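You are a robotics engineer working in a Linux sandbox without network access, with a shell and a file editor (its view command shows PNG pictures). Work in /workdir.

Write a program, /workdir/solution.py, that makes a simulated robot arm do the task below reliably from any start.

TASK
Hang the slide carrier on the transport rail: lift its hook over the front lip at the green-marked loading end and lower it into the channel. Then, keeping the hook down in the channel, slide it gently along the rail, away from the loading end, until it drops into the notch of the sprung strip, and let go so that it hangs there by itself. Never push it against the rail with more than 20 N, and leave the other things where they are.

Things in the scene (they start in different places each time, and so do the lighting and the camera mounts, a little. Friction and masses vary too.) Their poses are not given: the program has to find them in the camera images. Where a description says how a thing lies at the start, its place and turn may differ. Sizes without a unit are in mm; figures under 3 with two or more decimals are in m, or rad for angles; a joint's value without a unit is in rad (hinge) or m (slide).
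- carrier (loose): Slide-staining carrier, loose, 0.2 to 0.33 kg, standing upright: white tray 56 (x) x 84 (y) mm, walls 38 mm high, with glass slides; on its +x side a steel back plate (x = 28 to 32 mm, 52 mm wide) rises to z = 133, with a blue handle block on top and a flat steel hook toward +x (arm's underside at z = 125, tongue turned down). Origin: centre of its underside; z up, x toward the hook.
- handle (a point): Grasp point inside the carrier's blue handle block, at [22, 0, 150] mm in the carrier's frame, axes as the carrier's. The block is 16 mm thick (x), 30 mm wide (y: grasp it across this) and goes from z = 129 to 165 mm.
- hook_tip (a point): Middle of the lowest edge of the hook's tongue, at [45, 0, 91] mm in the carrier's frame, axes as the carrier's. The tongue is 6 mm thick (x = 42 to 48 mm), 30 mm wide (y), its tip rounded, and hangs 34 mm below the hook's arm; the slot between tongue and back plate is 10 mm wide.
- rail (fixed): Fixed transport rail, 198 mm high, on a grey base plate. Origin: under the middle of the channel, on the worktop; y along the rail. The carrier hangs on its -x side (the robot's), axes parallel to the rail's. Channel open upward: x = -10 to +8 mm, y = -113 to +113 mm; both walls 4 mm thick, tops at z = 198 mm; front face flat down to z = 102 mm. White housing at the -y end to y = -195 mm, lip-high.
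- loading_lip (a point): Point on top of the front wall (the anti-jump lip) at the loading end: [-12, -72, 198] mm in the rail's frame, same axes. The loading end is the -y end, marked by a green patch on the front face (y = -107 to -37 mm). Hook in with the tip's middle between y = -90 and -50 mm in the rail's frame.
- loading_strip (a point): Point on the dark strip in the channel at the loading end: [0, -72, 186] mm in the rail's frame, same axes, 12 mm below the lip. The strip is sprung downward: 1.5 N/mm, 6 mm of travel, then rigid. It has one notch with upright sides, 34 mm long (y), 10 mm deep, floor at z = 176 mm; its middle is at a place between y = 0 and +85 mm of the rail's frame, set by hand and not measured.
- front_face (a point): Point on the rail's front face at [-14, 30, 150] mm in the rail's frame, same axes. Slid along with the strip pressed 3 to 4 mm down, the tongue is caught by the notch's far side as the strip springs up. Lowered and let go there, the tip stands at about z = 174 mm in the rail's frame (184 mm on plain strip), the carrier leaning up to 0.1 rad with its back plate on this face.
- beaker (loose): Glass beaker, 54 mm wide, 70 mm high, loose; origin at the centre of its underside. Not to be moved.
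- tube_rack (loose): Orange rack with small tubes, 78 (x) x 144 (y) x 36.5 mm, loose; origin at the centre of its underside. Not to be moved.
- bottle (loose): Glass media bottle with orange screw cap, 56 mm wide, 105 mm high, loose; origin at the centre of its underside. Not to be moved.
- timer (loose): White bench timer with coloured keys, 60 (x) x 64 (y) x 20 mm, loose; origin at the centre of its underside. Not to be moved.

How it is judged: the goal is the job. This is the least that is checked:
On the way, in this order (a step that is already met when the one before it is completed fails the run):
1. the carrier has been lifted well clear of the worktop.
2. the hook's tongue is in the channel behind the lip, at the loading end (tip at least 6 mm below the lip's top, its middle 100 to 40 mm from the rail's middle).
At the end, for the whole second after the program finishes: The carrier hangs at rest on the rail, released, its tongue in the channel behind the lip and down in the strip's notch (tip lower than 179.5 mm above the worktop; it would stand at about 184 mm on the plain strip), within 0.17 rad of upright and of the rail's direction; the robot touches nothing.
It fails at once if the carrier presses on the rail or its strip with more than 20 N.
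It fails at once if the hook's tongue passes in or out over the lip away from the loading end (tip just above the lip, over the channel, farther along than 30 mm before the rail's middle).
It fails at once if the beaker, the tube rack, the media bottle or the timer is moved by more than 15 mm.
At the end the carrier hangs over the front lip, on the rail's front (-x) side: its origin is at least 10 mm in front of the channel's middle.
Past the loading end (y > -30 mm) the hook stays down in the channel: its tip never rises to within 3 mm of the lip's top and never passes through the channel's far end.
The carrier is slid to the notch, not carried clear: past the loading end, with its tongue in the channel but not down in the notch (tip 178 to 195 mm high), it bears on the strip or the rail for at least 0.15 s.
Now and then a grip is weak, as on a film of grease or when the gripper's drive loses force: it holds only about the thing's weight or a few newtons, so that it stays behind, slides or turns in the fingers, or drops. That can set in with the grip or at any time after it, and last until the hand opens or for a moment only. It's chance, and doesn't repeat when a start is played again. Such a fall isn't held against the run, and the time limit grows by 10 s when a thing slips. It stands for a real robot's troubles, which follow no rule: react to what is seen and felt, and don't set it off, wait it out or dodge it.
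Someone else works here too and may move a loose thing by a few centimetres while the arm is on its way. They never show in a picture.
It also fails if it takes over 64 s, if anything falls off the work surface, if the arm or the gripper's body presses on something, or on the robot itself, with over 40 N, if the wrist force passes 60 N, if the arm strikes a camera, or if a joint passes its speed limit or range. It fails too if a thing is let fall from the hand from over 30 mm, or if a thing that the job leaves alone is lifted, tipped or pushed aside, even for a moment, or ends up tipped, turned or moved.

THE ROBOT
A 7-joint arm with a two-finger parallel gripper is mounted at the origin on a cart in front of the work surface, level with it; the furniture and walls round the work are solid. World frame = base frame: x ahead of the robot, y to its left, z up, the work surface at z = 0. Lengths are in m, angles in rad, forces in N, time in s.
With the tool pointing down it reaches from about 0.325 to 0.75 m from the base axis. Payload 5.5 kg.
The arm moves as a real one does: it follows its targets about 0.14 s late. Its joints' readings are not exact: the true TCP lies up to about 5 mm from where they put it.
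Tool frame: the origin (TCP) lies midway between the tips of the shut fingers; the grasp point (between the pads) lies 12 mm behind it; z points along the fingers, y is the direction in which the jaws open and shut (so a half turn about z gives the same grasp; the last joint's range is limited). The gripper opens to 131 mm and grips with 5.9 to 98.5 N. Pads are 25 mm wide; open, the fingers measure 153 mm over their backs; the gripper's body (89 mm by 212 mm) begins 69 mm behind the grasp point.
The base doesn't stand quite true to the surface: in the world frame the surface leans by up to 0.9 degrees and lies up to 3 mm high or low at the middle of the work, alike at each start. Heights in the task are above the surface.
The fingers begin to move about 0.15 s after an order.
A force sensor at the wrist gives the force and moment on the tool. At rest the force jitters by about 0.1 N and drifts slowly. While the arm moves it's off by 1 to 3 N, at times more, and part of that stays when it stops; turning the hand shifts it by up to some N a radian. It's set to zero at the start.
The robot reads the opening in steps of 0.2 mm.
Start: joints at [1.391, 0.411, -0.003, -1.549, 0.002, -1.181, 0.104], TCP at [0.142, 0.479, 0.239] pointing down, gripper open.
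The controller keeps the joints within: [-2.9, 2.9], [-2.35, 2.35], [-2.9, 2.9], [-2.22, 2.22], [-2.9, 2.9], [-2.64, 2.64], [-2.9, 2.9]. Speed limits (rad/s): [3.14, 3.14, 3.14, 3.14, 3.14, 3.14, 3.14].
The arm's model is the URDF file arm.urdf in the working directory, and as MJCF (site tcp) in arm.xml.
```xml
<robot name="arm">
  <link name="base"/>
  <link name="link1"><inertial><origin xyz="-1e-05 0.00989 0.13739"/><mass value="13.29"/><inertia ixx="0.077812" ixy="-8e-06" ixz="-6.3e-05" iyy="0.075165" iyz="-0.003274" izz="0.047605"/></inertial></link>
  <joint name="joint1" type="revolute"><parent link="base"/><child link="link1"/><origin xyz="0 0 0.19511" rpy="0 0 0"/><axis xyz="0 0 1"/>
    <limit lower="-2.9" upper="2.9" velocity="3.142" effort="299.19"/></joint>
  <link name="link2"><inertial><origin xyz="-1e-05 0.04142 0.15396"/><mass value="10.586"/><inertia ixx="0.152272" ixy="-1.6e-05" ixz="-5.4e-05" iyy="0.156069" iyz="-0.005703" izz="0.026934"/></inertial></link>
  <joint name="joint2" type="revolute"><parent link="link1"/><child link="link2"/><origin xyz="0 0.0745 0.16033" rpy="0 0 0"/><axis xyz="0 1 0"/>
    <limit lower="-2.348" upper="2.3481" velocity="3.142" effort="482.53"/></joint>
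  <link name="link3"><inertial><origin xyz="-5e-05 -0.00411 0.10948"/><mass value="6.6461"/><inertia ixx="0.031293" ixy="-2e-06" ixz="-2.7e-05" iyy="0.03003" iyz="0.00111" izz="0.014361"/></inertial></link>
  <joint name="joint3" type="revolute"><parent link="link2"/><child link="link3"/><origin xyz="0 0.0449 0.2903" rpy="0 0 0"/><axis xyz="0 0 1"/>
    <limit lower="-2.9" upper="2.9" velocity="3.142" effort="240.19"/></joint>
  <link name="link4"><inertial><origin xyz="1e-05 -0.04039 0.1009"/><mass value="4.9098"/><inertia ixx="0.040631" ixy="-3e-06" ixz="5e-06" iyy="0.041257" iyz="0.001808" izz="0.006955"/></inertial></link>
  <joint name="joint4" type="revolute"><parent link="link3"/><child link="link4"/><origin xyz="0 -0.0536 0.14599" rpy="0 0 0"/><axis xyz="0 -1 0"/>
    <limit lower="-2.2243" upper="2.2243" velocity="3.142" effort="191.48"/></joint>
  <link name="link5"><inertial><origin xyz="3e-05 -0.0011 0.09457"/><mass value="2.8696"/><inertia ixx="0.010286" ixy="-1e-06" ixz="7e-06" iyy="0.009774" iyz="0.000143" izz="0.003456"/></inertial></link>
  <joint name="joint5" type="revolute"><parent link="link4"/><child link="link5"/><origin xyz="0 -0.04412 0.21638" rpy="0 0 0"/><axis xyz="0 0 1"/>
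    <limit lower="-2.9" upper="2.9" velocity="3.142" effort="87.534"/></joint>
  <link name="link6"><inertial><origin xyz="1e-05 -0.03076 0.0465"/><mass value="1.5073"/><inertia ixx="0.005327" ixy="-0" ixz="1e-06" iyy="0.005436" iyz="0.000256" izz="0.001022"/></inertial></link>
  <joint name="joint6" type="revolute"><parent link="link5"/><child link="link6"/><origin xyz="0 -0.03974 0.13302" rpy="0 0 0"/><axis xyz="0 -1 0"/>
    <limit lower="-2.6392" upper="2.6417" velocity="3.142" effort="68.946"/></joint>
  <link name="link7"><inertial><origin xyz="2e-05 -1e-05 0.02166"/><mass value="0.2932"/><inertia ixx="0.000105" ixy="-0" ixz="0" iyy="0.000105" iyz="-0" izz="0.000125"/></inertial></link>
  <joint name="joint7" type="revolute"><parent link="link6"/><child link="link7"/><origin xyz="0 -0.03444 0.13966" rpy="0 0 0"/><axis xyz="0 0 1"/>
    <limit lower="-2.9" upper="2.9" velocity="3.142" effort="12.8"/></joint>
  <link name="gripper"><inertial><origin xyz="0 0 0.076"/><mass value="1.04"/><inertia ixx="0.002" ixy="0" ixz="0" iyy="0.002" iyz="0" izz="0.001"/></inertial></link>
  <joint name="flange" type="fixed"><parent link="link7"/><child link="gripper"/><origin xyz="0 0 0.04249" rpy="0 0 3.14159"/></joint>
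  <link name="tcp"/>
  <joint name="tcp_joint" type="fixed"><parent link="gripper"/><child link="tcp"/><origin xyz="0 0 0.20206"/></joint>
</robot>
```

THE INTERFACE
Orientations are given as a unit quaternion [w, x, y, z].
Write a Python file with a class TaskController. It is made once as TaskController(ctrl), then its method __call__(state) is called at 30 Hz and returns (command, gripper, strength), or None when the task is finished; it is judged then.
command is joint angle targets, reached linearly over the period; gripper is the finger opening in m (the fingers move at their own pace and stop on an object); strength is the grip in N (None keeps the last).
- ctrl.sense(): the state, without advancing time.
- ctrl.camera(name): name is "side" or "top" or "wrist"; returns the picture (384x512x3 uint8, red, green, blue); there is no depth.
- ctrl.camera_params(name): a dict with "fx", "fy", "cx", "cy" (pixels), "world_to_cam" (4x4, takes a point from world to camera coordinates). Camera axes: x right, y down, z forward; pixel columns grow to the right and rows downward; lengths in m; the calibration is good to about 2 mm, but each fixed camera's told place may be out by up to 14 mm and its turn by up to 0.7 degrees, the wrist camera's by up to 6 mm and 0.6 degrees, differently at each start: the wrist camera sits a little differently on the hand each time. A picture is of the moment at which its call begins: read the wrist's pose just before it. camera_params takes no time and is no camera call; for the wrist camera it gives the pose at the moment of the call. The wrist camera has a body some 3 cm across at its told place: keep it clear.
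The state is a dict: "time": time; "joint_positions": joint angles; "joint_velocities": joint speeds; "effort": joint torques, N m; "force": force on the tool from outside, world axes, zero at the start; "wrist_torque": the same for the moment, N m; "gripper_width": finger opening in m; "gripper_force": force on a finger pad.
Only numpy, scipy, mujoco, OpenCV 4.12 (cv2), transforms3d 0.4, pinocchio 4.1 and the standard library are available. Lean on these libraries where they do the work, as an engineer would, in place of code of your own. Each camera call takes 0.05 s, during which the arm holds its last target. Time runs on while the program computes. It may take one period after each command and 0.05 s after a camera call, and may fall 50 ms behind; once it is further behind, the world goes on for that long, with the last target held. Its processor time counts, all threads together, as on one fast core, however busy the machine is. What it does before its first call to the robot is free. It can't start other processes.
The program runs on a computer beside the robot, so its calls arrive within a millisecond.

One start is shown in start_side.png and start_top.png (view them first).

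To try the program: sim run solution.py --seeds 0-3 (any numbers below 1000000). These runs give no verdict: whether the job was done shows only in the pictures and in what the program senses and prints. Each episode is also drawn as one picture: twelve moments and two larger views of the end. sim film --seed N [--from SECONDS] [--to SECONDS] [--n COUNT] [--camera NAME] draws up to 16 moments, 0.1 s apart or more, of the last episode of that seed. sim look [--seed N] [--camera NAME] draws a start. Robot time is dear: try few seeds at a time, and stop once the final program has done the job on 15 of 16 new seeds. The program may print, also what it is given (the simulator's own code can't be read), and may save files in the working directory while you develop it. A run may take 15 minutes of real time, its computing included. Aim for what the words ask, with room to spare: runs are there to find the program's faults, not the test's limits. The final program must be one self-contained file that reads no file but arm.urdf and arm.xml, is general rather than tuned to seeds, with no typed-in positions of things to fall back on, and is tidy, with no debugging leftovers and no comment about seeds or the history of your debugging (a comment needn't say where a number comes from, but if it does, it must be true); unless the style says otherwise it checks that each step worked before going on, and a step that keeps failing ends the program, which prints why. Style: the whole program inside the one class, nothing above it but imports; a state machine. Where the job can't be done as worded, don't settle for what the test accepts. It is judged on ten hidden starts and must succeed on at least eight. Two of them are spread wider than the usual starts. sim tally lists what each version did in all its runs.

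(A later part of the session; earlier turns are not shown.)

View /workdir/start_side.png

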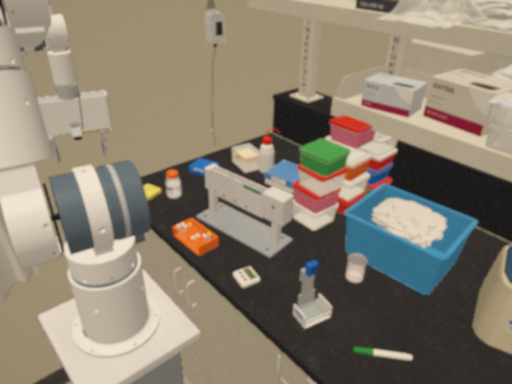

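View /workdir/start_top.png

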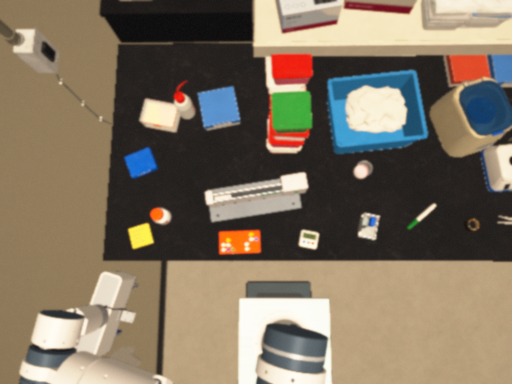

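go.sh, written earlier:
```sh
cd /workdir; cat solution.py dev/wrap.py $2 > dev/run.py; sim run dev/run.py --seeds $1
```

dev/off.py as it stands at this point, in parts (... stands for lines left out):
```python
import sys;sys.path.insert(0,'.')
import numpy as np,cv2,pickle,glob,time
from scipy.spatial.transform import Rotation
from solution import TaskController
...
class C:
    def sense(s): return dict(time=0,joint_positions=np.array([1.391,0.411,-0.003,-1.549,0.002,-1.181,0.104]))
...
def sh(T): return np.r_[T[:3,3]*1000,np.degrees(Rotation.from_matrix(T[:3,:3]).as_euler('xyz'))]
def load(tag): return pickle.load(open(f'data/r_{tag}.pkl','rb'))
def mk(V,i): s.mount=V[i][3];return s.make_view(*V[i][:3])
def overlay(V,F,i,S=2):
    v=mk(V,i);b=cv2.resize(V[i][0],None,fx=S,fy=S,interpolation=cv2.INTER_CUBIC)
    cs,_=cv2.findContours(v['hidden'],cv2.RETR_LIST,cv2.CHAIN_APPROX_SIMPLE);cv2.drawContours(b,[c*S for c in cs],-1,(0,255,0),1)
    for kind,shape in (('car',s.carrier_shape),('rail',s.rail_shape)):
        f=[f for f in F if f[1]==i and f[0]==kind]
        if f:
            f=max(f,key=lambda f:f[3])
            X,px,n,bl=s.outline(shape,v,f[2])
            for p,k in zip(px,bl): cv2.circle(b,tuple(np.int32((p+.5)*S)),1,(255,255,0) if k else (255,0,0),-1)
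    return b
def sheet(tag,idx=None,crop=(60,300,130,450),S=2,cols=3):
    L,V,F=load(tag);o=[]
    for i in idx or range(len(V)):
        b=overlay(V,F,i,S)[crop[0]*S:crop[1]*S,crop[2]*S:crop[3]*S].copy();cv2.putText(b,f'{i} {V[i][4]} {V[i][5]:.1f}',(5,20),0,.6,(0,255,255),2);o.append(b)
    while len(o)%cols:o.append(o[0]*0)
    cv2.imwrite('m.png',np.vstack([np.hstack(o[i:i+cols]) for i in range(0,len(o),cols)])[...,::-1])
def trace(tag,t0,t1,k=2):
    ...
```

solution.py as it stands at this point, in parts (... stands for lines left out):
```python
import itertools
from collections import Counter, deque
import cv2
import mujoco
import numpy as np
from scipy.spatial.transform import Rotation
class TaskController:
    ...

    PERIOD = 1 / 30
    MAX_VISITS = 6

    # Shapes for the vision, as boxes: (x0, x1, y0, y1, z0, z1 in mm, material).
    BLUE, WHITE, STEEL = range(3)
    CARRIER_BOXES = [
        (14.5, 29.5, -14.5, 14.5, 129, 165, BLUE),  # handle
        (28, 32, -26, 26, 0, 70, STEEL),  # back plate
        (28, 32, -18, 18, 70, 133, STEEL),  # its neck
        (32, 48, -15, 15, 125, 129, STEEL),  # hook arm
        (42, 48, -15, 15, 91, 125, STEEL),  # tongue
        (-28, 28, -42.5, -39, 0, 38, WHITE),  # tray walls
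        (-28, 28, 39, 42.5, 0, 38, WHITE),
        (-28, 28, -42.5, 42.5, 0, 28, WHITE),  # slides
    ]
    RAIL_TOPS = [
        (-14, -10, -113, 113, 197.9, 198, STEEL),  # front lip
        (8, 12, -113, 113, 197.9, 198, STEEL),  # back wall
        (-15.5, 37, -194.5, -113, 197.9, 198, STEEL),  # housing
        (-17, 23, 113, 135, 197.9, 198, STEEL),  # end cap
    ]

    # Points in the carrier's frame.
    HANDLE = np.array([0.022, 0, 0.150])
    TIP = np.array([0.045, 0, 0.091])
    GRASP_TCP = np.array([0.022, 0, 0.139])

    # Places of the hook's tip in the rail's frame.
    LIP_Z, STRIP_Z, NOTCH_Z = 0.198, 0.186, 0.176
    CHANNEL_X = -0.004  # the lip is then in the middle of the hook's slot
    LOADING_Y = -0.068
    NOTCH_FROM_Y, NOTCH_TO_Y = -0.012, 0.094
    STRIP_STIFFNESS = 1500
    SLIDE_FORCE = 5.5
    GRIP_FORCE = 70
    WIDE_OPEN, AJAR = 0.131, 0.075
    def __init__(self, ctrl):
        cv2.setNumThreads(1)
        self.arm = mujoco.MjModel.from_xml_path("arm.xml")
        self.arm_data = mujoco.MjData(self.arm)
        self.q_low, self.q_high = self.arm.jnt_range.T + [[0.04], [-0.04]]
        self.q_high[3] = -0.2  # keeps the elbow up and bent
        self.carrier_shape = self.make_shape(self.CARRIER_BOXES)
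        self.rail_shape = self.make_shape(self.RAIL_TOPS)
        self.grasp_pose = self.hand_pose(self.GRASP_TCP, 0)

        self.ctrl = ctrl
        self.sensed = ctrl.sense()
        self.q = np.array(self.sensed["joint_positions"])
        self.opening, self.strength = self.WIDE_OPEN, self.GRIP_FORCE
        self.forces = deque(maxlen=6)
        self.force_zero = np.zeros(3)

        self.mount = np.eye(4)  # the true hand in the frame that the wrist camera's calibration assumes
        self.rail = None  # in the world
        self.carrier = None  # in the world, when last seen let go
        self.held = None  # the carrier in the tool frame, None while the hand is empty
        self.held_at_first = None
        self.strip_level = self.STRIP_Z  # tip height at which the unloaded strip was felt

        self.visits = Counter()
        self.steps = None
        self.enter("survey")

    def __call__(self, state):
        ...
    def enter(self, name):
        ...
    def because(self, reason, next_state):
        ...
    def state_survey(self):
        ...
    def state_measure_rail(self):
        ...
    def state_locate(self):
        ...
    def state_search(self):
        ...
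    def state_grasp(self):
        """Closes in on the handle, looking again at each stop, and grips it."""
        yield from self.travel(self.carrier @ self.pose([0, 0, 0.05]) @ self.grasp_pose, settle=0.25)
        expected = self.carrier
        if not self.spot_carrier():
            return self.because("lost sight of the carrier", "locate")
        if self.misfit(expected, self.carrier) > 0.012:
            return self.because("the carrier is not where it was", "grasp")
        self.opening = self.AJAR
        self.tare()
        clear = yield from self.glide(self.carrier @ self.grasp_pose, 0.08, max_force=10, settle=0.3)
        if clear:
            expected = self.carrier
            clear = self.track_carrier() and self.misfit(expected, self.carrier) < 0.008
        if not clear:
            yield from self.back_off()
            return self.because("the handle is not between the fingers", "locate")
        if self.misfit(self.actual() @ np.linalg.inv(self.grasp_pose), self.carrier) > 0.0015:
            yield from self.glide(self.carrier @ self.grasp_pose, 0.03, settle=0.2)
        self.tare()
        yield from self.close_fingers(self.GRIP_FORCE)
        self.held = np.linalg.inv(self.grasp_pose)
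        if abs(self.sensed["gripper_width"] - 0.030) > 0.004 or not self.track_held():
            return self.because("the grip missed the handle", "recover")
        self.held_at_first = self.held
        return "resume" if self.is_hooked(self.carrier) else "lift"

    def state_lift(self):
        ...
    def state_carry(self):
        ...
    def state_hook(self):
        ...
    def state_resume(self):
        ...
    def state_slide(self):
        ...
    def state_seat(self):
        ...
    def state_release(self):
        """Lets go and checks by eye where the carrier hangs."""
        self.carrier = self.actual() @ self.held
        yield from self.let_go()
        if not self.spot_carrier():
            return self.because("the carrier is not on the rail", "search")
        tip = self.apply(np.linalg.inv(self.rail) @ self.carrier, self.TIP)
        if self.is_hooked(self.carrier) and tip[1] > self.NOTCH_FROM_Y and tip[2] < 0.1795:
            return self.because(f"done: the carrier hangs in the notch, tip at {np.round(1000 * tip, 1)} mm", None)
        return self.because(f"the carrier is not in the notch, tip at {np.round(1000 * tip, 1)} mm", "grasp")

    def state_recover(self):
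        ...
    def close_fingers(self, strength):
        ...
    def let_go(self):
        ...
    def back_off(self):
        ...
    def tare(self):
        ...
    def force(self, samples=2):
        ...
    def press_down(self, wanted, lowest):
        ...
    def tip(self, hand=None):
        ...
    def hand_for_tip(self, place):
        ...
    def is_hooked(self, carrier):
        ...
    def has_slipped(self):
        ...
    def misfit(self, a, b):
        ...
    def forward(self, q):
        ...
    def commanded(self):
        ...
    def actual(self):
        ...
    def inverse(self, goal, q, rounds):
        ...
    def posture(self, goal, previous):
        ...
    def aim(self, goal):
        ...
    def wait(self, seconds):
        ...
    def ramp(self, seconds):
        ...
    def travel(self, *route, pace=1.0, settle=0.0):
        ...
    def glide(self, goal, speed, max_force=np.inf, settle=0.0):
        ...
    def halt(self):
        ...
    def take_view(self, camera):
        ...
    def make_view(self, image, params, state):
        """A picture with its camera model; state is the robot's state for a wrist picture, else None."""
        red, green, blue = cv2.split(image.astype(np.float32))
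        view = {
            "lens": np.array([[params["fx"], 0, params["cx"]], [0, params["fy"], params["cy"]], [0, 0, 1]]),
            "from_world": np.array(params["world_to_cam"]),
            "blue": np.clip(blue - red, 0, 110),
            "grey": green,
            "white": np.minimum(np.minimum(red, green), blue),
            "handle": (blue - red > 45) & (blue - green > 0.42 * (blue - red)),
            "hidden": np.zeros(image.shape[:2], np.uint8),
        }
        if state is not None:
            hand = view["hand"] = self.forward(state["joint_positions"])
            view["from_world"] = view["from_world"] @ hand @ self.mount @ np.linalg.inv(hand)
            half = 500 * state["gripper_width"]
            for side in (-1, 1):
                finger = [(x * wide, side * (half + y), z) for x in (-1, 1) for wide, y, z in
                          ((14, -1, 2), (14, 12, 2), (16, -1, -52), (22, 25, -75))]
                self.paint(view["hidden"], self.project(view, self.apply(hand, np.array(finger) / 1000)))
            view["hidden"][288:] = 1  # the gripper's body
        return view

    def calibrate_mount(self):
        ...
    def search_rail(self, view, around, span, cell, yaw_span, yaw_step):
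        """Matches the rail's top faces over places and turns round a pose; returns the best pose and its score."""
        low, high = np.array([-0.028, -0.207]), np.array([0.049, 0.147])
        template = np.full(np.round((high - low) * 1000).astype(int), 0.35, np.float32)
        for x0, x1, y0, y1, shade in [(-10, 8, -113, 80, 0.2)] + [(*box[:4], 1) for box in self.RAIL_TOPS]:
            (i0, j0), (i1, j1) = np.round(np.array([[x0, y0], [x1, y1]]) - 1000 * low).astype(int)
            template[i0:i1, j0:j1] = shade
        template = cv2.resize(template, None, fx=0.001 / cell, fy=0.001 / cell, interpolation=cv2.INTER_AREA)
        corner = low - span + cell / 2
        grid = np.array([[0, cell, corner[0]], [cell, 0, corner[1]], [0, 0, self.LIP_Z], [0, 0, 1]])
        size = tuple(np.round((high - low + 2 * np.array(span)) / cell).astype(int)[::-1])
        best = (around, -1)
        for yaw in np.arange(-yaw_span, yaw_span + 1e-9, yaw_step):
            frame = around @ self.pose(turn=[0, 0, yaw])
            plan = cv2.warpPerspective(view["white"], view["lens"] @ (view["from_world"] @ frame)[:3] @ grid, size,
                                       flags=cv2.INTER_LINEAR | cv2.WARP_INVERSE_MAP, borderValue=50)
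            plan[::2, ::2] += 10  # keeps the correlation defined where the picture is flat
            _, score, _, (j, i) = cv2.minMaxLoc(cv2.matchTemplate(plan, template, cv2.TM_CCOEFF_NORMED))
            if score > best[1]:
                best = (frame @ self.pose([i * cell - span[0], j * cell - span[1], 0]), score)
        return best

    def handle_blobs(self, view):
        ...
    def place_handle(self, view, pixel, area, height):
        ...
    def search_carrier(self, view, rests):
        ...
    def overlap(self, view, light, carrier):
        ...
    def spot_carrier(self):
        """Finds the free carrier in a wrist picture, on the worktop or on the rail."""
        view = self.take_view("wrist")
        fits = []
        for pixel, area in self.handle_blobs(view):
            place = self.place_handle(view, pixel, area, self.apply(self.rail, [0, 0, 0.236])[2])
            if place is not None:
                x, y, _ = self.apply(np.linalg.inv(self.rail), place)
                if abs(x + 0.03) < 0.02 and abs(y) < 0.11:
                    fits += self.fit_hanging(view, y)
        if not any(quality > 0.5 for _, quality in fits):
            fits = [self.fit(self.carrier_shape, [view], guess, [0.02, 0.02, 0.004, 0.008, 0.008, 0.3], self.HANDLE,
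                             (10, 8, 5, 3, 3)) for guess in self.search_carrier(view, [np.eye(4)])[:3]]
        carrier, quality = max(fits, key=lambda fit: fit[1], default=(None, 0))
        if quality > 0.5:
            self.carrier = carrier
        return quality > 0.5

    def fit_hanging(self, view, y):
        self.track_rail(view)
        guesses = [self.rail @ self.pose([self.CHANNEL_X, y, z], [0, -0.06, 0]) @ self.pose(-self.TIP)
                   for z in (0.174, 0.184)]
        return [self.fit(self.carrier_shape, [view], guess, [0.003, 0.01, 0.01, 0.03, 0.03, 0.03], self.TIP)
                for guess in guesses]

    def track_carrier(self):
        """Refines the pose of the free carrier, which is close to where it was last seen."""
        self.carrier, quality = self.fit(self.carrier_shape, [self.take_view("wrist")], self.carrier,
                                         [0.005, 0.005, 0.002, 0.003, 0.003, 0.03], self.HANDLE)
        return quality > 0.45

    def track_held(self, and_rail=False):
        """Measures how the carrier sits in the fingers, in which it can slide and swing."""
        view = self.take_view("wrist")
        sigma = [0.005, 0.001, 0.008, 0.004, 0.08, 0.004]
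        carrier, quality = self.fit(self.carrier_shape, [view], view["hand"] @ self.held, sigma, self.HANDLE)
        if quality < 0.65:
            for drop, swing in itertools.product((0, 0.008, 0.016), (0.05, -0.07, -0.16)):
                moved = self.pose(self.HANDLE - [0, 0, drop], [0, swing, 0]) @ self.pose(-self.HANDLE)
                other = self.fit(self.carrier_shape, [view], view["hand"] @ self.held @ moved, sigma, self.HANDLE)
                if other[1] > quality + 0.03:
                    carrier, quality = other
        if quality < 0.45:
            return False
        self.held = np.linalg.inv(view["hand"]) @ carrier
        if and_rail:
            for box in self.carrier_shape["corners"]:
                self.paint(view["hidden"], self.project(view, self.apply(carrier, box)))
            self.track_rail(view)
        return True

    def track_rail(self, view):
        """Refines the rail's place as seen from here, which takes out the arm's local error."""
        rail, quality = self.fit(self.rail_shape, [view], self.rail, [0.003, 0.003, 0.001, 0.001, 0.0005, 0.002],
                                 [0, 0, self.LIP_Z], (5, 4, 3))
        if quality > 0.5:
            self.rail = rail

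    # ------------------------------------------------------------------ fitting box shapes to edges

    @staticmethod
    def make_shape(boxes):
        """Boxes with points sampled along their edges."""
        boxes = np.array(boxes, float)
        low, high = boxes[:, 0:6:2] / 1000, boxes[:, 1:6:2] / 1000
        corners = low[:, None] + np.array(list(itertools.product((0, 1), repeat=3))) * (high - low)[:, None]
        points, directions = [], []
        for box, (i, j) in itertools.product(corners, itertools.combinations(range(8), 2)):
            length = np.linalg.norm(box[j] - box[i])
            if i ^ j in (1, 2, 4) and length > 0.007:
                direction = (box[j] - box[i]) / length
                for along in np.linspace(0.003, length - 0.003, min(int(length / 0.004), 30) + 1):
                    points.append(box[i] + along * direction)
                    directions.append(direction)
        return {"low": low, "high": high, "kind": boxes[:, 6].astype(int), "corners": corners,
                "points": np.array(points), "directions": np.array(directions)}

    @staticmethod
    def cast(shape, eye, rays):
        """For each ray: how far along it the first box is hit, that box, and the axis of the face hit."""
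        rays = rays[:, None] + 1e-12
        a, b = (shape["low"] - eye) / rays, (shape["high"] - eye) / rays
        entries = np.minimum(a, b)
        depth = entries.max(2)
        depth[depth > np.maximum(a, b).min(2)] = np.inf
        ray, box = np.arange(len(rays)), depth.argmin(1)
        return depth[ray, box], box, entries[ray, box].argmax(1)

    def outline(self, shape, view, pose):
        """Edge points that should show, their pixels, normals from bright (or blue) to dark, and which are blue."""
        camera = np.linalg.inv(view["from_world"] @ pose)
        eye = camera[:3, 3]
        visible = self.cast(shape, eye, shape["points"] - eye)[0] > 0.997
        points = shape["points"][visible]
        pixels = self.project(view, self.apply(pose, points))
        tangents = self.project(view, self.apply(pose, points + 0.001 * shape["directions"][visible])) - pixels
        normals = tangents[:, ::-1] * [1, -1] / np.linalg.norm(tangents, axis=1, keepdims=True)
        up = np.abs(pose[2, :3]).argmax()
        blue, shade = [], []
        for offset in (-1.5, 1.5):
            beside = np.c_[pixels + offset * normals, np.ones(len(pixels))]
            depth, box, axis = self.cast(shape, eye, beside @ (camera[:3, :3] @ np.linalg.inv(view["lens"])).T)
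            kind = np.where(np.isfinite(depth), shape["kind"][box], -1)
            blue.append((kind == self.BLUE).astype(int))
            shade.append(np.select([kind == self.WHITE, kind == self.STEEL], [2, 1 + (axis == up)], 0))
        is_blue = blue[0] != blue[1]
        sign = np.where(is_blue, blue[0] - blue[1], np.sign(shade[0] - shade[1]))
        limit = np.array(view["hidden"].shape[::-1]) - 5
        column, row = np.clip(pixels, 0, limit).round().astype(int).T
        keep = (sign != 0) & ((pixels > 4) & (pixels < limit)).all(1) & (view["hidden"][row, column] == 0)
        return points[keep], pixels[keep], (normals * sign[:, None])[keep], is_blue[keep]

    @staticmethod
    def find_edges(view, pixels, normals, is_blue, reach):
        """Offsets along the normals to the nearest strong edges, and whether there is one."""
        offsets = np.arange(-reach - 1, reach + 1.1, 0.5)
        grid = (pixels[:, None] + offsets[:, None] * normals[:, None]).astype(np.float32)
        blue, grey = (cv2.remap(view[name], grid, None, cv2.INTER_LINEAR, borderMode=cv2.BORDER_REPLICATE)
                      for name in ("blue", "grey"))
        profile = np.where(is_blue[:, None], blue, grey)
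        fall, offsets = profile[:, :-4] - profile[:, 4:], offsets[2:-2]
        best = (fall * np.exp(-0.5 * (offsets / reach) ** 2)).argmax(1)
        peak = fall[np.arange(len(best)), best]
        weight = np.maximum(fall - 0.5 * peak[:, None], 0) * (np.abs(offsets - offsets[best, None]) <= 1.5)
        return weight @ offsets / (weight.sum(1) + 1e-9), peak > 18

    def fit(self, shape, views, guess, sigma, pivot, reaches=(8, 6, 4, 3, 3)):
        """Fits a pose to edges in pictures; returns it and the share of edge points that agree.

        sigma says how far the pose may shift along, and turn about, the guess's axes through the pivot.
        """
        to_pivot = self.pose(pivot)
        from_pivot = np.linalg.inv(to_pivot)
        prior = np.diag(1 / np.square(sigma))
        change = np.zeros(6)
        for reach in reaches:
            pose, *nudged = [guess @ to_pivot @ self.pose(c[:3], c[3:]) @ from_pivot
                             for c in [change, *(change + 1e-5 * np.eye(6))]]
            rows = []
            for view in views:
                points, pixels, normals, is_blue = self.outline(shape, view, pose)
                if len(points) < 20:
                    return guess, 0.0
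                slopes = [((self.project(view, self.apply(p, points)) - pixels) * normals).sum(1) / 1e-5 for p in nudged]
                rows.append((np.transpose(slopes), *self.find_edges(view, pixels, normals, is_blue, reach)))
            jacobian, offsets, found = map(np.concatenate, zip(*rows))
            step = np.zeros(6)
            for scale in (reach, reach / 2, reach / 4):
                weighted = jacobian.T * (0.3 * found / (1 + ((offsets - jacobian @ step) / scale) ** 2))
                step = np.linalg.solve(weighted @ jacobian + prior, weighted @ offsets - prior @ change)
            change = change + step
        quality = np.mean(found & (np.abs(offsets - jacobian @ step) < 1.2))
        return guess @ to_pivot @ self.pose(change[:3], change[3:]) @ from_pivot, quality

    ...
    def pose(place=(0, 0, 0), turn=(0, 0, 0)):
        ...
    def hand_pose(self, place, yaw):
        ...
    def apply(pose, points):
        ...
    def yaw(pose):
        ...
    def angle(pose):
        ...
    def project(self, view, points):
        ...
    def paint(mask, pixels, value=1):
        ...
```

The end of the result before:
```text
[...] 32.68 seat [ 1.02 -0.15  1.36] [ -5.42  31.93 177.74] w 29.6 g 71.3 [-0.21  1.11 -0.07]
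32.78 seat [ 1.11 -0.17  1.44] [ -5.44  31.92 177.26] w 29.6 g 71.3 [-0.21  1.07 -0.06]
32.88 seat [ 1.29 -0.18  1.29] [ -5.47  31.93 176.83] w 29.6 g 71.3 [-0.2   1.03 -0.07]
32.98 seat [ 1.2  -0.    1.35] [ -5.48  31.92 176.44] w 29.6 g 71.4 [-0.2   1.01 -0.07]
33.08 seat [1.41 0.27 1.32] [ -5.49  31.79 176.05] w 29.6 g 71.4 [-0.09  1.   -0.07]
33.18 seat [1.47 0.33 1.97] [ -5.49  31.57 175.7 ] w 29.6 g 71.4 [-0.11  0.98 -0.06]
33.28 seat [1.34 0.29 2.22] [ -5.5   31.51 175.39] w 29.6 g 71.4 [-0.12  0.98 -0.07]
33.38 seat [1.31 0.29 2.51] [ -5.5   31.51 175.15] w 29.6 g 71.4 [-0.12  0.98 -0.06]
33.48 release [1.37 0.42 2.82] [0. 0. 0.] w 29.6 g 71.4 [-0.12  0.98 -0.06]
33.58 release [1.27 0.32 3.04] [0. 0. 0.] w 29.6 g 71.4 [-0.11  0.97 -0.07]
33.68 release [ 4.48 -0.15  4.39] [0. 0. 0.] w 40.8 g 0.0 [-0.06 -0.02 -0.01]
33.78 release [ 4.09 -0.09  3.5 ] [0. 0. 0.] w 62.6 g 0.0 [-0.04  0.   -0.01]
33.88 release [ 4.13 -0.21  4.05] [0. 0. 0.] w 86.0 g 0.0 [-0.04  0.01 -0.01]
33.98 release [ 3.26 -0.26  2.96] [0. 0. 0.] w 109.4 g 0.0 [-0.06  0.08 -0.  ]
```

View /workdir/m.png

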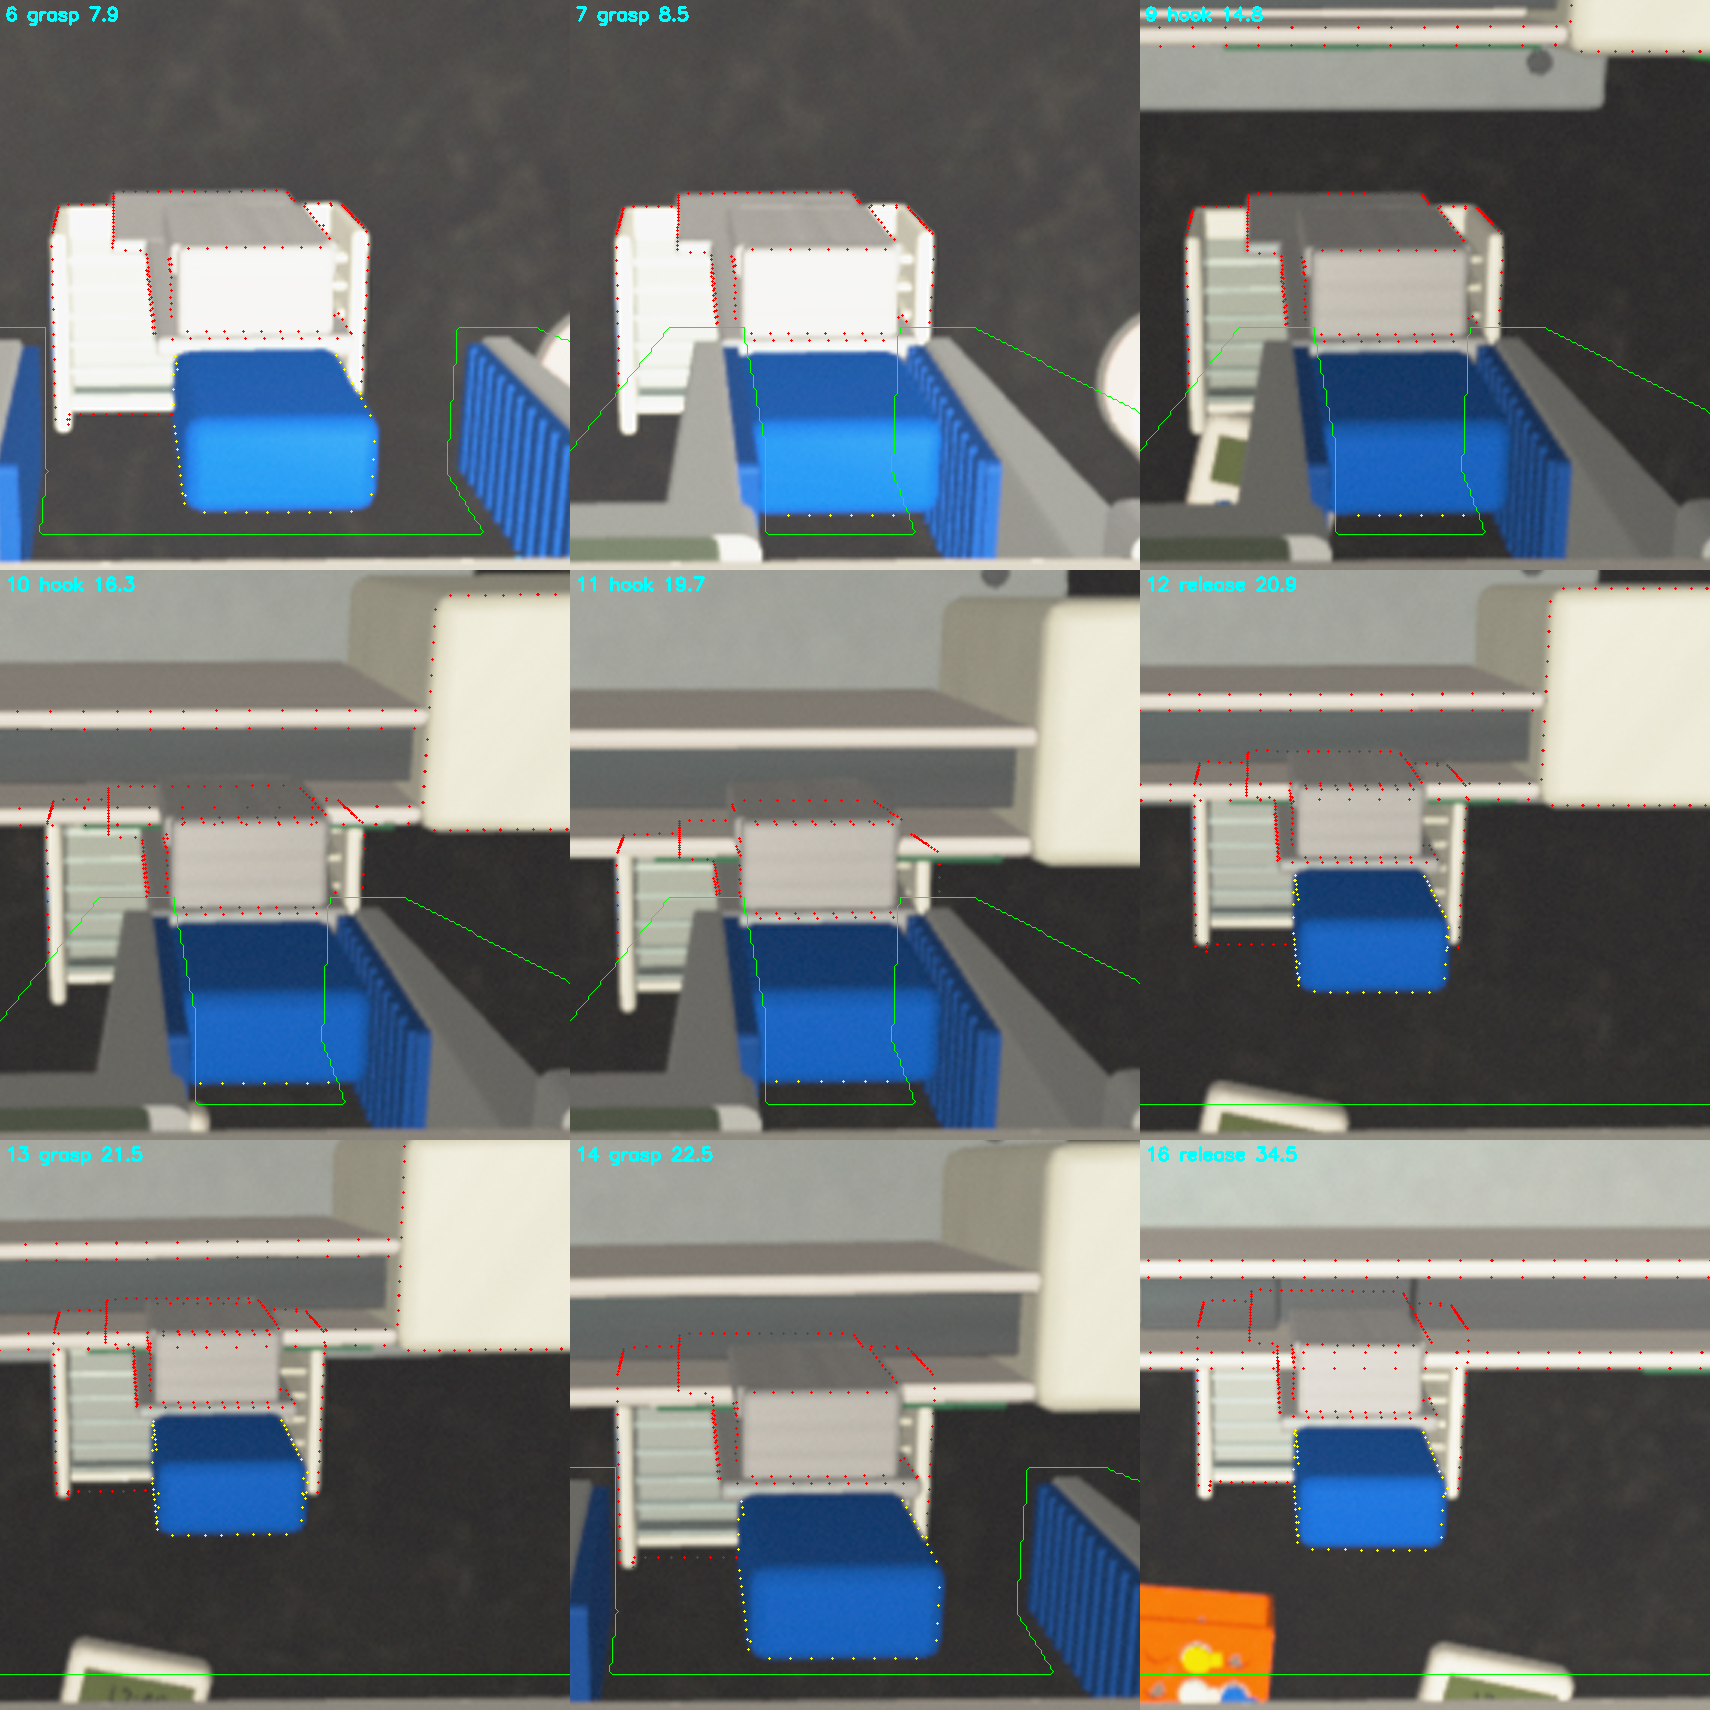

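```bash
cd /workdir; python3 - <<'E'
s=open('solution.py').read()
def rep(a,b):
    global s
    assert s.count(a)==1,(a,s.count(a));s=s.replace(a,b)
def between(a,b,new):
    global s
    i=s.index(a);j=s.index(b,i);s=s[:i]+new+s[j:]
rep("""        (14.5, 29.5, -14.5, 14.5, 129, 165, BLUE),  # handle
""","""        (14.5, 29.5, -14.5, 14.5, 133, 164.5, BLUE),  # handle
        (14.5, 28, -14.5, 14.5, 129, 133, BLUE),
""")
between("    RAIL_TOPS = [","\n    # Points in the carrier","""    RAIL_BOXES = [
        (-14, -10, -113, 113, 102, 198, STEEL),  # front wall
        (8, 12, -113, 113, 102, 198, STEEL),  # back wall
        (-15.5, 37, -194.5, -113, 102, 198, STEEL),  # housing
        (-17, 23, 113, 135, 102, 198, STEEL),  # end cap
    ]
""")
rep("self.make_shape(self.RAIL_TOPS)","self.make_shape(self.RAIL_BOXES, edges_above=self.LIP_Z - 0.001)")
rep("for box in self.RAIL_TOPS","for box in self.RAIL_BOXES")
between("                finger = [","                self.paint(view","""                finger = [(x, side * (half + y), z) for x in (-13, 13) for y, z in ((-1, 1), (8.5, 1), (-1, -50), (12, -72))]
""")
between("    def fit_hanging","    # ------------------------------------------------------------------ fitting",'''    def fit_hanging(self, view, y):
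        guesses = [self.rail @ self.pose([self.CHANNEL_X, y, z], [0, -0.06, 0]) @ self.pose(-self.TIP)
                   for z in (0.174, 0.184)]
        self.track_rail(view, guesses[0])
        return [self.fit_carrier(view, guess, [0.003, 0.01, 0.01, 0.03, 0.03, 0.03], self.TIP) for guess in guesses]

    def fit_carrier(self, view, guess, sigma, pivot=HANDLE, reaches=(8, 6, 4, 3, 3)):
        near_rail = np.linalg.norm(guess[:2, 3] - self.rail[:2, 3]) < 0.26
        return self.fit(self.carrier_shape, [view], guess, sigma, pivot, reaches,
                        [(self.rail_shape, self.rail)] if near_rail else [])

    def track_carrier(self):
        """Refines the pose of the free carrier, which is close to where it was last seen."""
        self.carrier, quality = self.fit_carrier(self.take_view("wrist"), self.carrier,
                                                 [0.005, 0.005, 0.002, 0.003, 0.003, 0.03])
        return quality > 0.5

    def track_held(self, afresh=False, and_rail=False):
        """Measures how the carrier sits in the fingers, in which it can slide and swing.

        The last measurement stands unless a new one is asked for or explains the picture clearly better.
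        """
        view = self.take_view("wrist")
        carrier = last = view["hand"] @ self.held
        quality = 0 if afresh else self.fit_carrier(view, last, [1e-4] * 6, reaches=(3,))[1]
        for drop, swing in [(0, 0), *itertools.product((0.002, 0.010, 0.018), (-0.06, -0.15, 0.06))]:
            if quality > 0.75:
                break
            guess = last @ self.pose(self.HANDLE - [0, 0, drop], [0, swing, 0]) @ self.pose(-self.HANDLE)
            other, other_quality = self.fit_carrier(view, guess, [0.005, 0.001, 0.008, 0.004, 0.08, 0.004])
            if other_quality > quality + 0.07:
                carrier, quality = other, other_quality
        if quality < 0.5:
            return False
        self.held = np.linalg.inv(view["hand"]) @ carrier
        if and_rail:
            self.track_rail(view, carrier)
        return True

    def track_rail(self, view, carrier):
        """Refines the rail's place as seen from here, which takes out the arm's local error."""
        rail, quality = self.fit(self.rail_shape, [view], self.rail, [0.003, 0.003, 0.001, 0.001, 0.0005, 0.002],
                                 [0, 0, self.LIP_Z], (5, 4, 3), [(self.carrier_shape, carrier)])
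        if quality > 0.6:
            self.rail = rail

''')
rep("""            fits = [self.fit(self.carrier_shape, [view], guess, [0.02, 0.02, 0.004, 0.008, 0.008, 0.3], self.HANDLE,
                             (10, 8, 5, 3, 3)) for guess in self.search_carrier(view, [np.eye(4)])[:3]]""",
"""            fits = [self.fit_carrier(view, guess, [0.02, 0.02, 0.004, 0.008, 0.008, 0.3], reaches=(10, 8, 5, 3, 3))
                    for guess in self.search_carrier(view, [np.eye(4)])[:3]]""")
rep("> 0.004 or not self.track_held():","> 0.004 or not self.track_held(afresh=True):")
between("    @staticmethod\n    def make_shape","        is_blue = blue[0]",'''    @staticmethod
    def make_shape(boxes, edges_above=-np.inf):
        """Boxes with points sampled along their edges."""
        boxes = np.array(boxes, float)
        low, high = boxes[:, 0:6:2] / 1000, boxes[:, 1:6:2] / 1000
        corners = low[:, None] + np.array(list(itertools.product((0, 1), repeat=3))) * (high - low)[:, None]
        points, directions = [], []
        for box, (i, j) in itertools.product(corners, itertools.combinations(range(8), 2)):
            length = np.linalg.norm(box[j] - box[i])
            if i ^ j in (1, 2, 4) and length > 0.007 and box[i, 2] > edges_above:
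                direction = (box[j] - box[i]) / length
                spacing = 0.007 if i ^ j == 1 else 0.003  # upright edges are seen foreshortened
                for along in np.linspace(0.003, length - 0.003, min(int(length / spacing), 30) + 1):
                    points.append(box[i] + along * direction)
                    directions.append(direction)
        return {"low": low, "high": high, "kind": boxes[:, 6].astype(int), "corners": corners,
                "points": np.array(points), "directions": np.array(directions)}

    def cast(self, scene, view, pixels):
        """What each pixel sees of the (shape, pose) pairs: its depth, whether it is blue, and a rank of brightness."""
        index = np.arange(len(pixels))
        depth, kind, on_top = np.full(len(pixels), np.inf), np.full(len(pixels), -1), np.zeros(len(pixels), bool)
        for shape, pose in scene:
            camera = np.linalg.inv(view["from_world"] @ pose)
            rays = np.c_[pixels, np.ones(len(pixels))] @ (camera[:3, :3] @ np.linalg.inv(view["lens"])).T + 1e-12
            a, b = ((shape[side] - camera[:3, 3]).T[:, :, None] / rays.T[:, None] for side in ("low", "high"))
            entries = np.minimum(a, b)
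            hits = entries.max(0)
            hits[hits > np.maximum(a, b).min(0)] = np.inf
            box = hits.argmin(0)
            nearer = hits[box, index] < depth
            depth = np.where(nearer, hits[box, index], depth)
            kind = np.where(nearer, shape["kind"][box], kind)
            on_top = np.where(nearer, entries[:, box, index].argmax(0) == np.abs(pose[2, :3]).argmax(), on_top)
        return depth, (kind == self.BLUE).astype(int), np.select([kind == self.WHITE, kind >= 0], [2, 1 + on_top], 0)

    def outline(self, shape, view, pose, others=()):
        """Edge points that should show, their pixels, normals from bright (or blue) to dark, and which are blue."""
        scene = [(shape, pose), *others]
        pixels = self.project(view, self.apply(pose, shape["points"]))
        depths = self.apply(view["from_world"] @ pose, shape["points"])[:, 2]
        visible = self.cast(scene, view, pixels)[0] > depths - 0.0006
        points, pixels = shape["points"][visible], pixels[visible]
        tangents = self.project(view, self.apply(pose, points + 0.001 * shape["directions"][visible])) - pixels
        normals = tangents[:, ::-1] * [1, -1] / np.linalg.norm(tangents, axis=1, keepdims=True)
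        _, blue, shade = zip(*(self.cast(scene, view, pixels + offset * normals) for offset in (-1.5, 1.5)))
''')
rep("def fit(self, shape, views, guess, sigma, pivot, reaches=(8, 6, 4, 3, 3)):","def fit(self, shape, views, guess, sigma, pivot, reaches=(8, 6, 4, 3, 3), others=()):")
rep("self.outline(shape, view, pose)\n","self.outline(shape, view, pose, others)\n")
rep("through the pivot.\n","through the pivot;\n        others are (shape, pose) pairs that may hide it.\n")
open('solution.py','w').write(s)
E
sed -i 's/X,px,n,bl=s.outline(shape,v,f\[2\])/X,px,n,bl=s.outline(shape,v,f[2],[(s.rail_shape,L_rail[0])] if kind=="car" and L_rail[0] is not None else [])/; s/^def overlay/L_rail=[None]\ndef overlay/; s/    L,V,F=load(tag);o=\[\]/    L,V,F=load(tag);o=[];L_rail[0]=L[-1][5]/' dev/off.py
dev/py "
for tag in (547248,501878):
  L,V,F=load(tag);s.rail=[f for f in F if f[0]=='rail'][0][2]
  for i in range(4,17):
    v=mk(V,i);s.take_view=lambda n:v;t=time.time();Q=[];f0=TaskController.fit
    def f(*a,**k):
        r=f0(s,*a,**k);Q.append(round(float(r[1]),2));return r
    s.fit=f
    if V[i][2]['gripper_width']<.035:
        if i in(7,15): s.held=np.linalg.inv(s.grasp_pose)
        ok=s.track_held(afresh=i in(7,15) or i==11,and_rail=i>8);print(i,'held',sh(s.grasp_pose@s.held@s.pose(s.HANDLE)),s.tip(v['hand'])*1000,Q,round(time.time()-t,3))
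    else:
        ok=s.spot_carrier();print(i,'free',sh(np.linalg.inv(s.rail)@s.carrier@s.pose(s.TIP)),Q,round(time.time()-t,3))
"
```

```text
4 free [-124.29 -372.63   93.55    0.74    0.65  146.2 ] [0.95, 0.95, 0.95] 0.077
5 free [-124.65 -373.17   94.14    0.52    0.61  146.1 ] [0.85, 0.86, 0.85] 0.066
6 free [-124.96 -372.99   94.77    0.57    0.67  146.19] [0.86, 0.86, 0.86] 0.059
7 held [ 22.59  -0.04 150.82   0.05   0.19   0.01] [-124.88 -373.12   94.65] [0.9] 0.017
8 held [ 22.59  -0.04 150.82   0.05   0.19   0.01] [-123.74 -371.01  113.46] [0.87] 0.004
9 held [ 22.59  -0.04 150.82   0.05   0.19   0.01] [-49.42 -67.3  215.12] [0.87, 0.81] 0.014
10 held [ 22.59  -0.04 150.82   0.05   0.19   0.01] [ -3.11 -67.71 208.24] [0.82, 0.94] 0.013
11 held [ 21.72  -0.18 149.32   0.08   0.7    0.02] [ -3.75 -66.94 181.09] [0.85, 0.98] 0.029
12 free [ -6.4  -66.19 182.27  -0.12  -4.81  -0.06] [0.91, 0.87, 0.87] 0.048
13 free [ -6.79 -66.28 181.54  -0.18  -4.6   -0.18] [0.92, 0.82, 0.83] 0.056
14 free [ -6.36 -66.53 182.72  -0.1   -4.93  -0.15] [0.97, 0.79, 0.76] 0.052
15 held [ 21.7   -0.1  150.89   0.07  -1.54  -0.  ] [ -6.65 -66.81 181.54] [0.84, 0.97] 0.027
16 free [ -5.93  31.62 171.81  -0.32  -4.57  -0.3 ] [0.93, 0.81, 0.81] 0.046
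4 free [ -99.1  -374.87   92.91   -0.58   -0.28   23.14] [0.93, 0.93, 0.92] 0.062
5 free [ -99.8  -374.68   92.89   -0.76   -0.29   23.15] [0.85, 0.85, 0.85] 0.059
6 free [ -99.85 -374.5    94.33   -0.86   -0.11   22.95] [0.77, 0.77, 0.77] 0.059
7 held [ 22.19   0.21 151.95   0.03   0.26  -0.01] [ -99.96 -374.53   94.1 ] [0.79] 0.014
8 held [ 22.19   0.21 151.95   0.03   0.26  -0.01] [-100.36 -373.9   113.18] [0.79] 0.004
9 held [ 22.19   0.21 151.95   0.03   0.26  -0.01] [-48.67 -68.58 216.92] [0.86, 0.86] 0.012
10 held [ 22.19   0.21 151.95   0.03   0.26  -0.01] [ -2.79 -67.42 209.47] [0.82, 0.98] 0.012
11 held [ 20.91   0.08 149.37   0.02   0.98   0.01] [ -4.16 -67.4  180.88] [0.87, 0.98] 0.025
12 free [ -6.82 -66.99 181.49  -0.44  -4.61  -0.02] [0.91, 0.84, 0.79] 0.042
13 free [ -6.76 -66.87 181.62  -0.35  -4.55   0.27] [0.96, 0.82, 0.82] 0.044
14 free [ -6.32 -66.96 183.25  -0.41  -4.85   0.12] [0.97, 0.83, 0.83] 0.043
15 held [ 21.28   0.09 149.9    0.02  -1.94   0.  ] [ -6.63 -67.38 181.43] [0.82, 0.97] 0.025
16 free [ -6.85 -66.83 181.22  -0.37  -4.62   0.15] [0.96, 0.89, 0.87] 0.044
```

```bash
cd /workdir; sed -i 's/tip\[2\] < 0.1795/tip[2] < 0.178/' solution.py; bash dev/go.sh 1-6
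```

```text
seed 1: ran (30.4 s, 0.05 s of it while the program computed)
  peaks (forces smoothed over 0.04 s; joint_speed as a share of its limit): {'wrist_N': 9.8, 'joint_speed': 0.57}
  printed:
    [0.0] -> survey 
    [0.1] -> measure_rail 
    [3.1] -> locate 
    [4.5] -> grasp 
    [6.8] -> lift tip [ -99.1 -374.7   93.8] F [-0.2  0.3  0.1] held [ 22.    0.  151.2   0.    0.2  -0. ] lvl 186.0
    [7.5] -> carry tip [ -99.5 -374.2  112.9] F [-0.3  0.  -2.9] held [ 22.    0.  151.2   0.    0.2  -0. ] lvl 186.0
    [10.1] -> hook tip [-49.7 -69.2 215.2] F [-0.3 -0.1 -2.5] held [ 22.    0.  151.2   0.    0.2  -0. ] lvl 186.0
     14.5 s: the carrier slipped; gripping anew
    [14.5] -> release tip [ -3.8 -67.8 181.4] F [-1.   0.4  5.3] held [ 20.6  -0.1 142.3  -0.   -2.1   0. ] lvl 184.8
     15.6 s: the carrier is not in the notch, tip at [ -5.9 -67.5 183.5] mm
    [15.6] -> grasp 
    [18.5] -> resume tip [ -7.  -67.8 183.7] F [ 0.  -0.1 -0.5] held [ 22.   -0.1 150.7   0.1  -0.1  -0. ] lvl 184.8
    [20.8] -> slide tip [ -3.3 -68.2 181.2] F [ 1.2 -0.3  5.9] held [ 22.   -0.1 150.7   0.1  -0.1  -0. ] lvl 184.8
    [26.2] -> seat tip [ -4.7  25.4 180.4] F [ 0.2 -0.  -0.1] held [ 22.   -0.1 150.7   0.1  -0.1  -0. ] lvl 184.8
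    [27.9] -> release tip [ -4.5  25.7 173. ] F [-0.1  0.6  2.8] held [ 22.   -0.1 150.7   0.1  -0.1  -0. ] lvl 184.8
     29.1 s: done: the carrier hangs in the notch, tip at [ -5.4  25.  173.3] mm
    [29.1] -> None 
    tag 501878 q p1:0.67 r3:0.90 c4:0.93 c4:0.93 c4:0.93 c5:0.85 c5:0.85 c5:0.85 c6:0.81 c7:0.79 c8:0.80 c9:0.53 c9:0.88 r9:0.90 c10:0.41 c10:0.84 r10:0.98 c11:0.85 r12:0.96 c12:0.90 c12:0.90 r13:0.96 c13:0.84 c13:0.84 c14:0.84 c15:0.82 r16:0.93 c16:0.90 c16:0.90
seed 2: ran (28.4 s)
  peaks (forces smoothed over 0.04 s; joint_speed as a share of its limit): {'wrist_N': 4.65, 'joint_speed': 0.65}; upsets: ['carrier was moved 19 mm at 5.2 s']
  printed:
    [0.0] -> survey 
    [0.1] -> measure_rail 
    [2.9] -> locate 
    [4.6] -> grasp 
      5.5 s: the carrier is not where it was
    [5.5] -> grasp 
    [7.7] -> lift tip [ -56.4 -350.4   92.2] F [-0.2  0.4 -0.5] held [ 21.2  -0.  149.9   0.1   0.    0. ] lvl 186.0
    [8.4] -> carry tip [ -57.1 -350.3  111.4] F [-0.1 -0.  -3.3] held [ 21.2  -0.  149.9   0.1   0.    0. ] lvl 186.0
    [12.6] -> hook tip [-50.  -68.3 214.2] F [-0.1 -0.1 -3.4] held [ 21.2  -0.  149.9   0.1   0.    0. ] lvl 186.0
    [16.9] -> slide tip [ -3.8 -67.9 181.3] F [-1.  -0.4  5.4] held [ 21.2  -0.  149.9   0.1   0.    0. ] lvl 184.8
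    [24.3] -> seat tip [ -4.4  48.7 180.6] F [-0.   1.   0.6] held [ 21.2  -0.  149.9   0.1   0.    0. ] lvl 184.8
    [26.0] -> release tip [ -4.4  48.8 172.9] F [-0.5 -0.2  2.8] held [ 21.2  -0.  149.9   0.1   0.    0. ] lvl 184.8
     27.1 s: done: the carrier hangs in the notch, tip at [ -5.8  48.3 172.7] mm
    [27.1] -> None 
    tag 532367 q p1:0.78 r3:0.95 c4:0.92 c4:0.92 c4:0.92 c5:0.88 c5:0.88 c5:0.88 c6:0.85 c6:0.84 c6:0.85 c7:0.85 c8:0.88 c9:0.89 c10:0.89 r10:0.79 c11:0.88 r11:1.00 c12:0.87 r13:0.93 c13:0.87 c13:0.86
seed 3: ran (30.32 s, 0.07 s of it while the program computed)
  peaks (forces smoothed over 0.04 s; joint_speed as a share of its limit): {'wrist_N': 5.3, 'joint_speed': 0.66}; upsets: ['carrier was moved 25 mm at 3.9 s']
  printed:
    [0.0] -> survey 
    [0.1] -> measure_rail 
    [2.9] -> locate 
    [4.8] -> grasp 
    [7.3] -> lift tip [ -75.2 -362.1   93.4] F [-0.3 -0.  -0. ] held [ 21.8  -0.  150.1   0.1   0.   -0. ] lvl 186.0
    [8.0] -> carry tip [ -75.8 -361.6  112.5] F [-0.1 -0.1 -2.9] held [ 21.8  -0.  150.1   0.1   0.   -0. ] lvl 186.0
    [12.3] -> hook tip [-49.9 -67.7 213.9] F [ 0.2 -0.2 -2.9] held [ 21.8  -0.  150.1   0.1   0.   -0. ] lvl 186.0
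     16.6 s: the carrier slipped; gripping anew
    [16.6] -> release tip [ -3.8 -68.5 181.4] F [-1.2  0.3  5.4] held [ 21.   -0.1 144.    0.2  -1.   -0.1] lvl 184.9
     17.7 s: the carrier is not in the notch, tip at [ -6.7 -68.5 182. ] mm
    [17.7] -> grasp 
    [20.2] -> resume tip [ -7.  -69.  181.7] F [-0.2  0.3  1.3] held [ 21.7  -0.2 150.9   0.1  -0.2  -0. ] lvl 184.9
    [22.3] -> slide tip [ -3.1 -69.  180. ] F [1.1 0.6 6.2] held [ 21.7  -0.2 150.9   0.1  -0.2  -0. ] lvl 184.9
    [26.2] -> seat tip [ -4.4   5.7 179.5] F [0.4 1.4 0.8] held [ 21.7  -0.2 150.9   0.1  -0.2  -0. ] lvl 184.9
    [27.9] -> release tip [ -4.3   5.9 171.7] F [-0.4 -0.   2.9] held [ 21.7  -0.2 150.9   0.1  -0.2  -0. ] lvl 184.9
     29.0 s: done: the carrier hangs in the notch, tip at [ -5.4   6.6 173.2] mm
    [29.0] -> None 
    tag 524324 q p1:0.75 r3:0.91 c4:0.89 c4:0.89 c4:0.89 c5:0.86 c5:0.86 c5:0.87 c6:0.91 c7:0.92 c8:0.92 c9:0.36 c9:0.86 r9:0.91 c10:0.83 r10:0.94 c11:0.79 r12:0.94 c12:0.90 c12:0.90 r13:0.93 c13:0.85 c13:0.85 c14:0.85 c15:0.83 r16:0.93 c16:0.90 c16:0.82
seed 4: ran (27.68 s)
  peaks (forces smoothed over 0.04 s; joint_speed as a share of its limit): {'wrist_N': 4.92, 'joint_speed': 0.66}
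  printed:
    [0.0] -> survey 
    [0.1] -> measure_rail 
    [2.6] -> locate 
    [4.5] -> grasp 
    [6.8] -> lift tip [  18.9 -357.6   93.2] F [ 0.1 -0.3 -0.2] held [ 22.    0.3 149.2   0.    0.1   0. ] lvl 186.0
    [7.6] -> carry tip [  18.1 -357.4  112.2] F [-0.2  0.1 -2.6] held [ 22.    0.3 149.2   0.    0.1   0. ] lvl 186.0
    [11.9] -> hook tip [-49.6 -69.6 214.4] F [-0.1  0.4 -2.4] held [ 22.    0.3 149.2   0.    0.1   0. ] lvl 186.0
    [16.1] -> slide tip [ -3.8 -68.  182.3] F [-1.1 -0.3  5.5] held [ 22.    0.3 149.2   0.    0.1   0. ] lvl 185.9
    [23.7] -> seat tip [ -4.8  49.9 181.3] F [-0.2  0.8 -0.3] held [ 22.    0.3 149.2   0.    0.1   0. ] lvl 185.9
    [25.3] -> release tip [ -5.1  50.3 173.9] F [-0.5 -0.   3. ] held [ 22.    0.3 149.2   0.    0.1   0. ] lvl 185.9
     26.3 s: done: the carrier hangs in the notch, tip at [ -6.1  49.2 173. ] mm
    [26.3] -> None 
    tag 539538 q p1:0.64 r3:0.92 c4:0.96 c4:0.96 c4:0.96 c5:0.91 c5:0.91 c5:0.92 c6:0.91 c7:0.92 c8:0.93 c9:0.88 r9:0.99 c10:0.88 r10:1.00 c11:0.87 r12:0.92 c12:0.72 c12:0.74
seed 5: ran (6.65 s)
  peaks (forces smoothed over 0.04 s; joint_speed as a share of its limit): {'wrist_N': 1.94, 'joint_speed': 0.42}
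  printed:
    [0.0] -> survey 
    [0.1] -> measure_rail 
      1.9 s: the finger pads are not where the wrist camera should see them
    [1.9] -> measure_rail 
      2.6 s: the finger pads are not where the wrist camera should see them
    [2.6] -> measure_rail 
      3.2 s: the finger pads are not where the wrist camera should see them
    [3.2] -> measure_rail 
      3.9 s: the finger pads are not where the wrist camera should see them
    [3.9] -> measure_rail 
      4.6 s: the finger pads are not where the wrist camera should see them
    [4.6] -> measure_rail 
      5.3 s: the finger pads are not where the wrist camera should see them
    [5.3] -> measure_rail 
      5.3 s: giving up: 'measure_rail' was tried 6 times
    tag 532970 q p1:0.46 p2:0.44 p3:0.43 p4:0.43 p5:0.43 p6:0.44
seed 6: ran (33.25 s)
  peaks (forces smoothed over 0.04 s; joint_speed as a share of its limit): {'wrist_N': 4.26, 'joint_speed': 0.68}
  printed:
    [0.0] -> survey 
    [0.1] -> measure_rail 
    [2.9] -> locate 
    [5.9] -> grasp 
    [8.2] -> lift tip [-143.8 -395.8   93.6] F [-0.2 -0.1 -0.1] held [ 22.4   0.  150.9   0.1   0.2  -0. ] lvl 186.0
    [9.0] -> carry tip [-144.7 -396.1  113.1] F [-0.   0.2 -2.7] held [ 22.4   0.  150.9   0.1   0.2  -0. ] lvl 186.0
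    [14.7] -> hook tip [-49.8 -68.  214.1] F [ 0.8 -0.4 -2.5] held [ 22.4   0.  150.9   0.1   0.2  -0. ] lvl 186.0
    [18.9] -> slide tip [ -3.8 -67.8 182.4] F [-1.1  0.   5.4] held [ 22.4   0.  150.9   0.1   0.2  -0. ] lvl 185.9
    [29.2] -> seat tip [ -4.8  82.3 181. ] F [-0.1  0.3 -0.1] held [ 22.4   0.  150.9   0.1   0.2  -0. ] lvl 185.9
    [30.8] -> release tip [ -4.8  83.  173.6] F [-0.6  0.3  2.9] held [ 22.4   0.  150.9   0.1   0.2  -0. ] lvl 185.9
     31.9 s: done: the carrier hangs in the notch, tip at [ -5.7  81.4 173.8] mm
    [31.9] -> None 
    tag 519585 q p1:0.61 r3:0.94 c4:0.95 c4:0.95 c4:0.95 c5:0.86 c5:0.86 c5:0.86 c6:0.91 c7:0.91 c8:0.90 c9:0.90 r9:0.91 c10:0.88 r10:1.00 c11:0.86 r12:0.94 c12:0.79 c12:0.79
seed 1 drawn, picture: /workdir/pics/film_12_1.png
seed 2 drawn, picture: /workdir/pics/film_12_2.png
seed 3 drawn, picture: /workdir/pics/film_12_3.png
seed 4 drawn, picture: /workdir/pics/film_12_4.png
seed 5 drawn, picture: /workdir/pics/film_12_5.png
seed 6 drawn, picture: /workdir/pics/film_12_6.png
6 run
```

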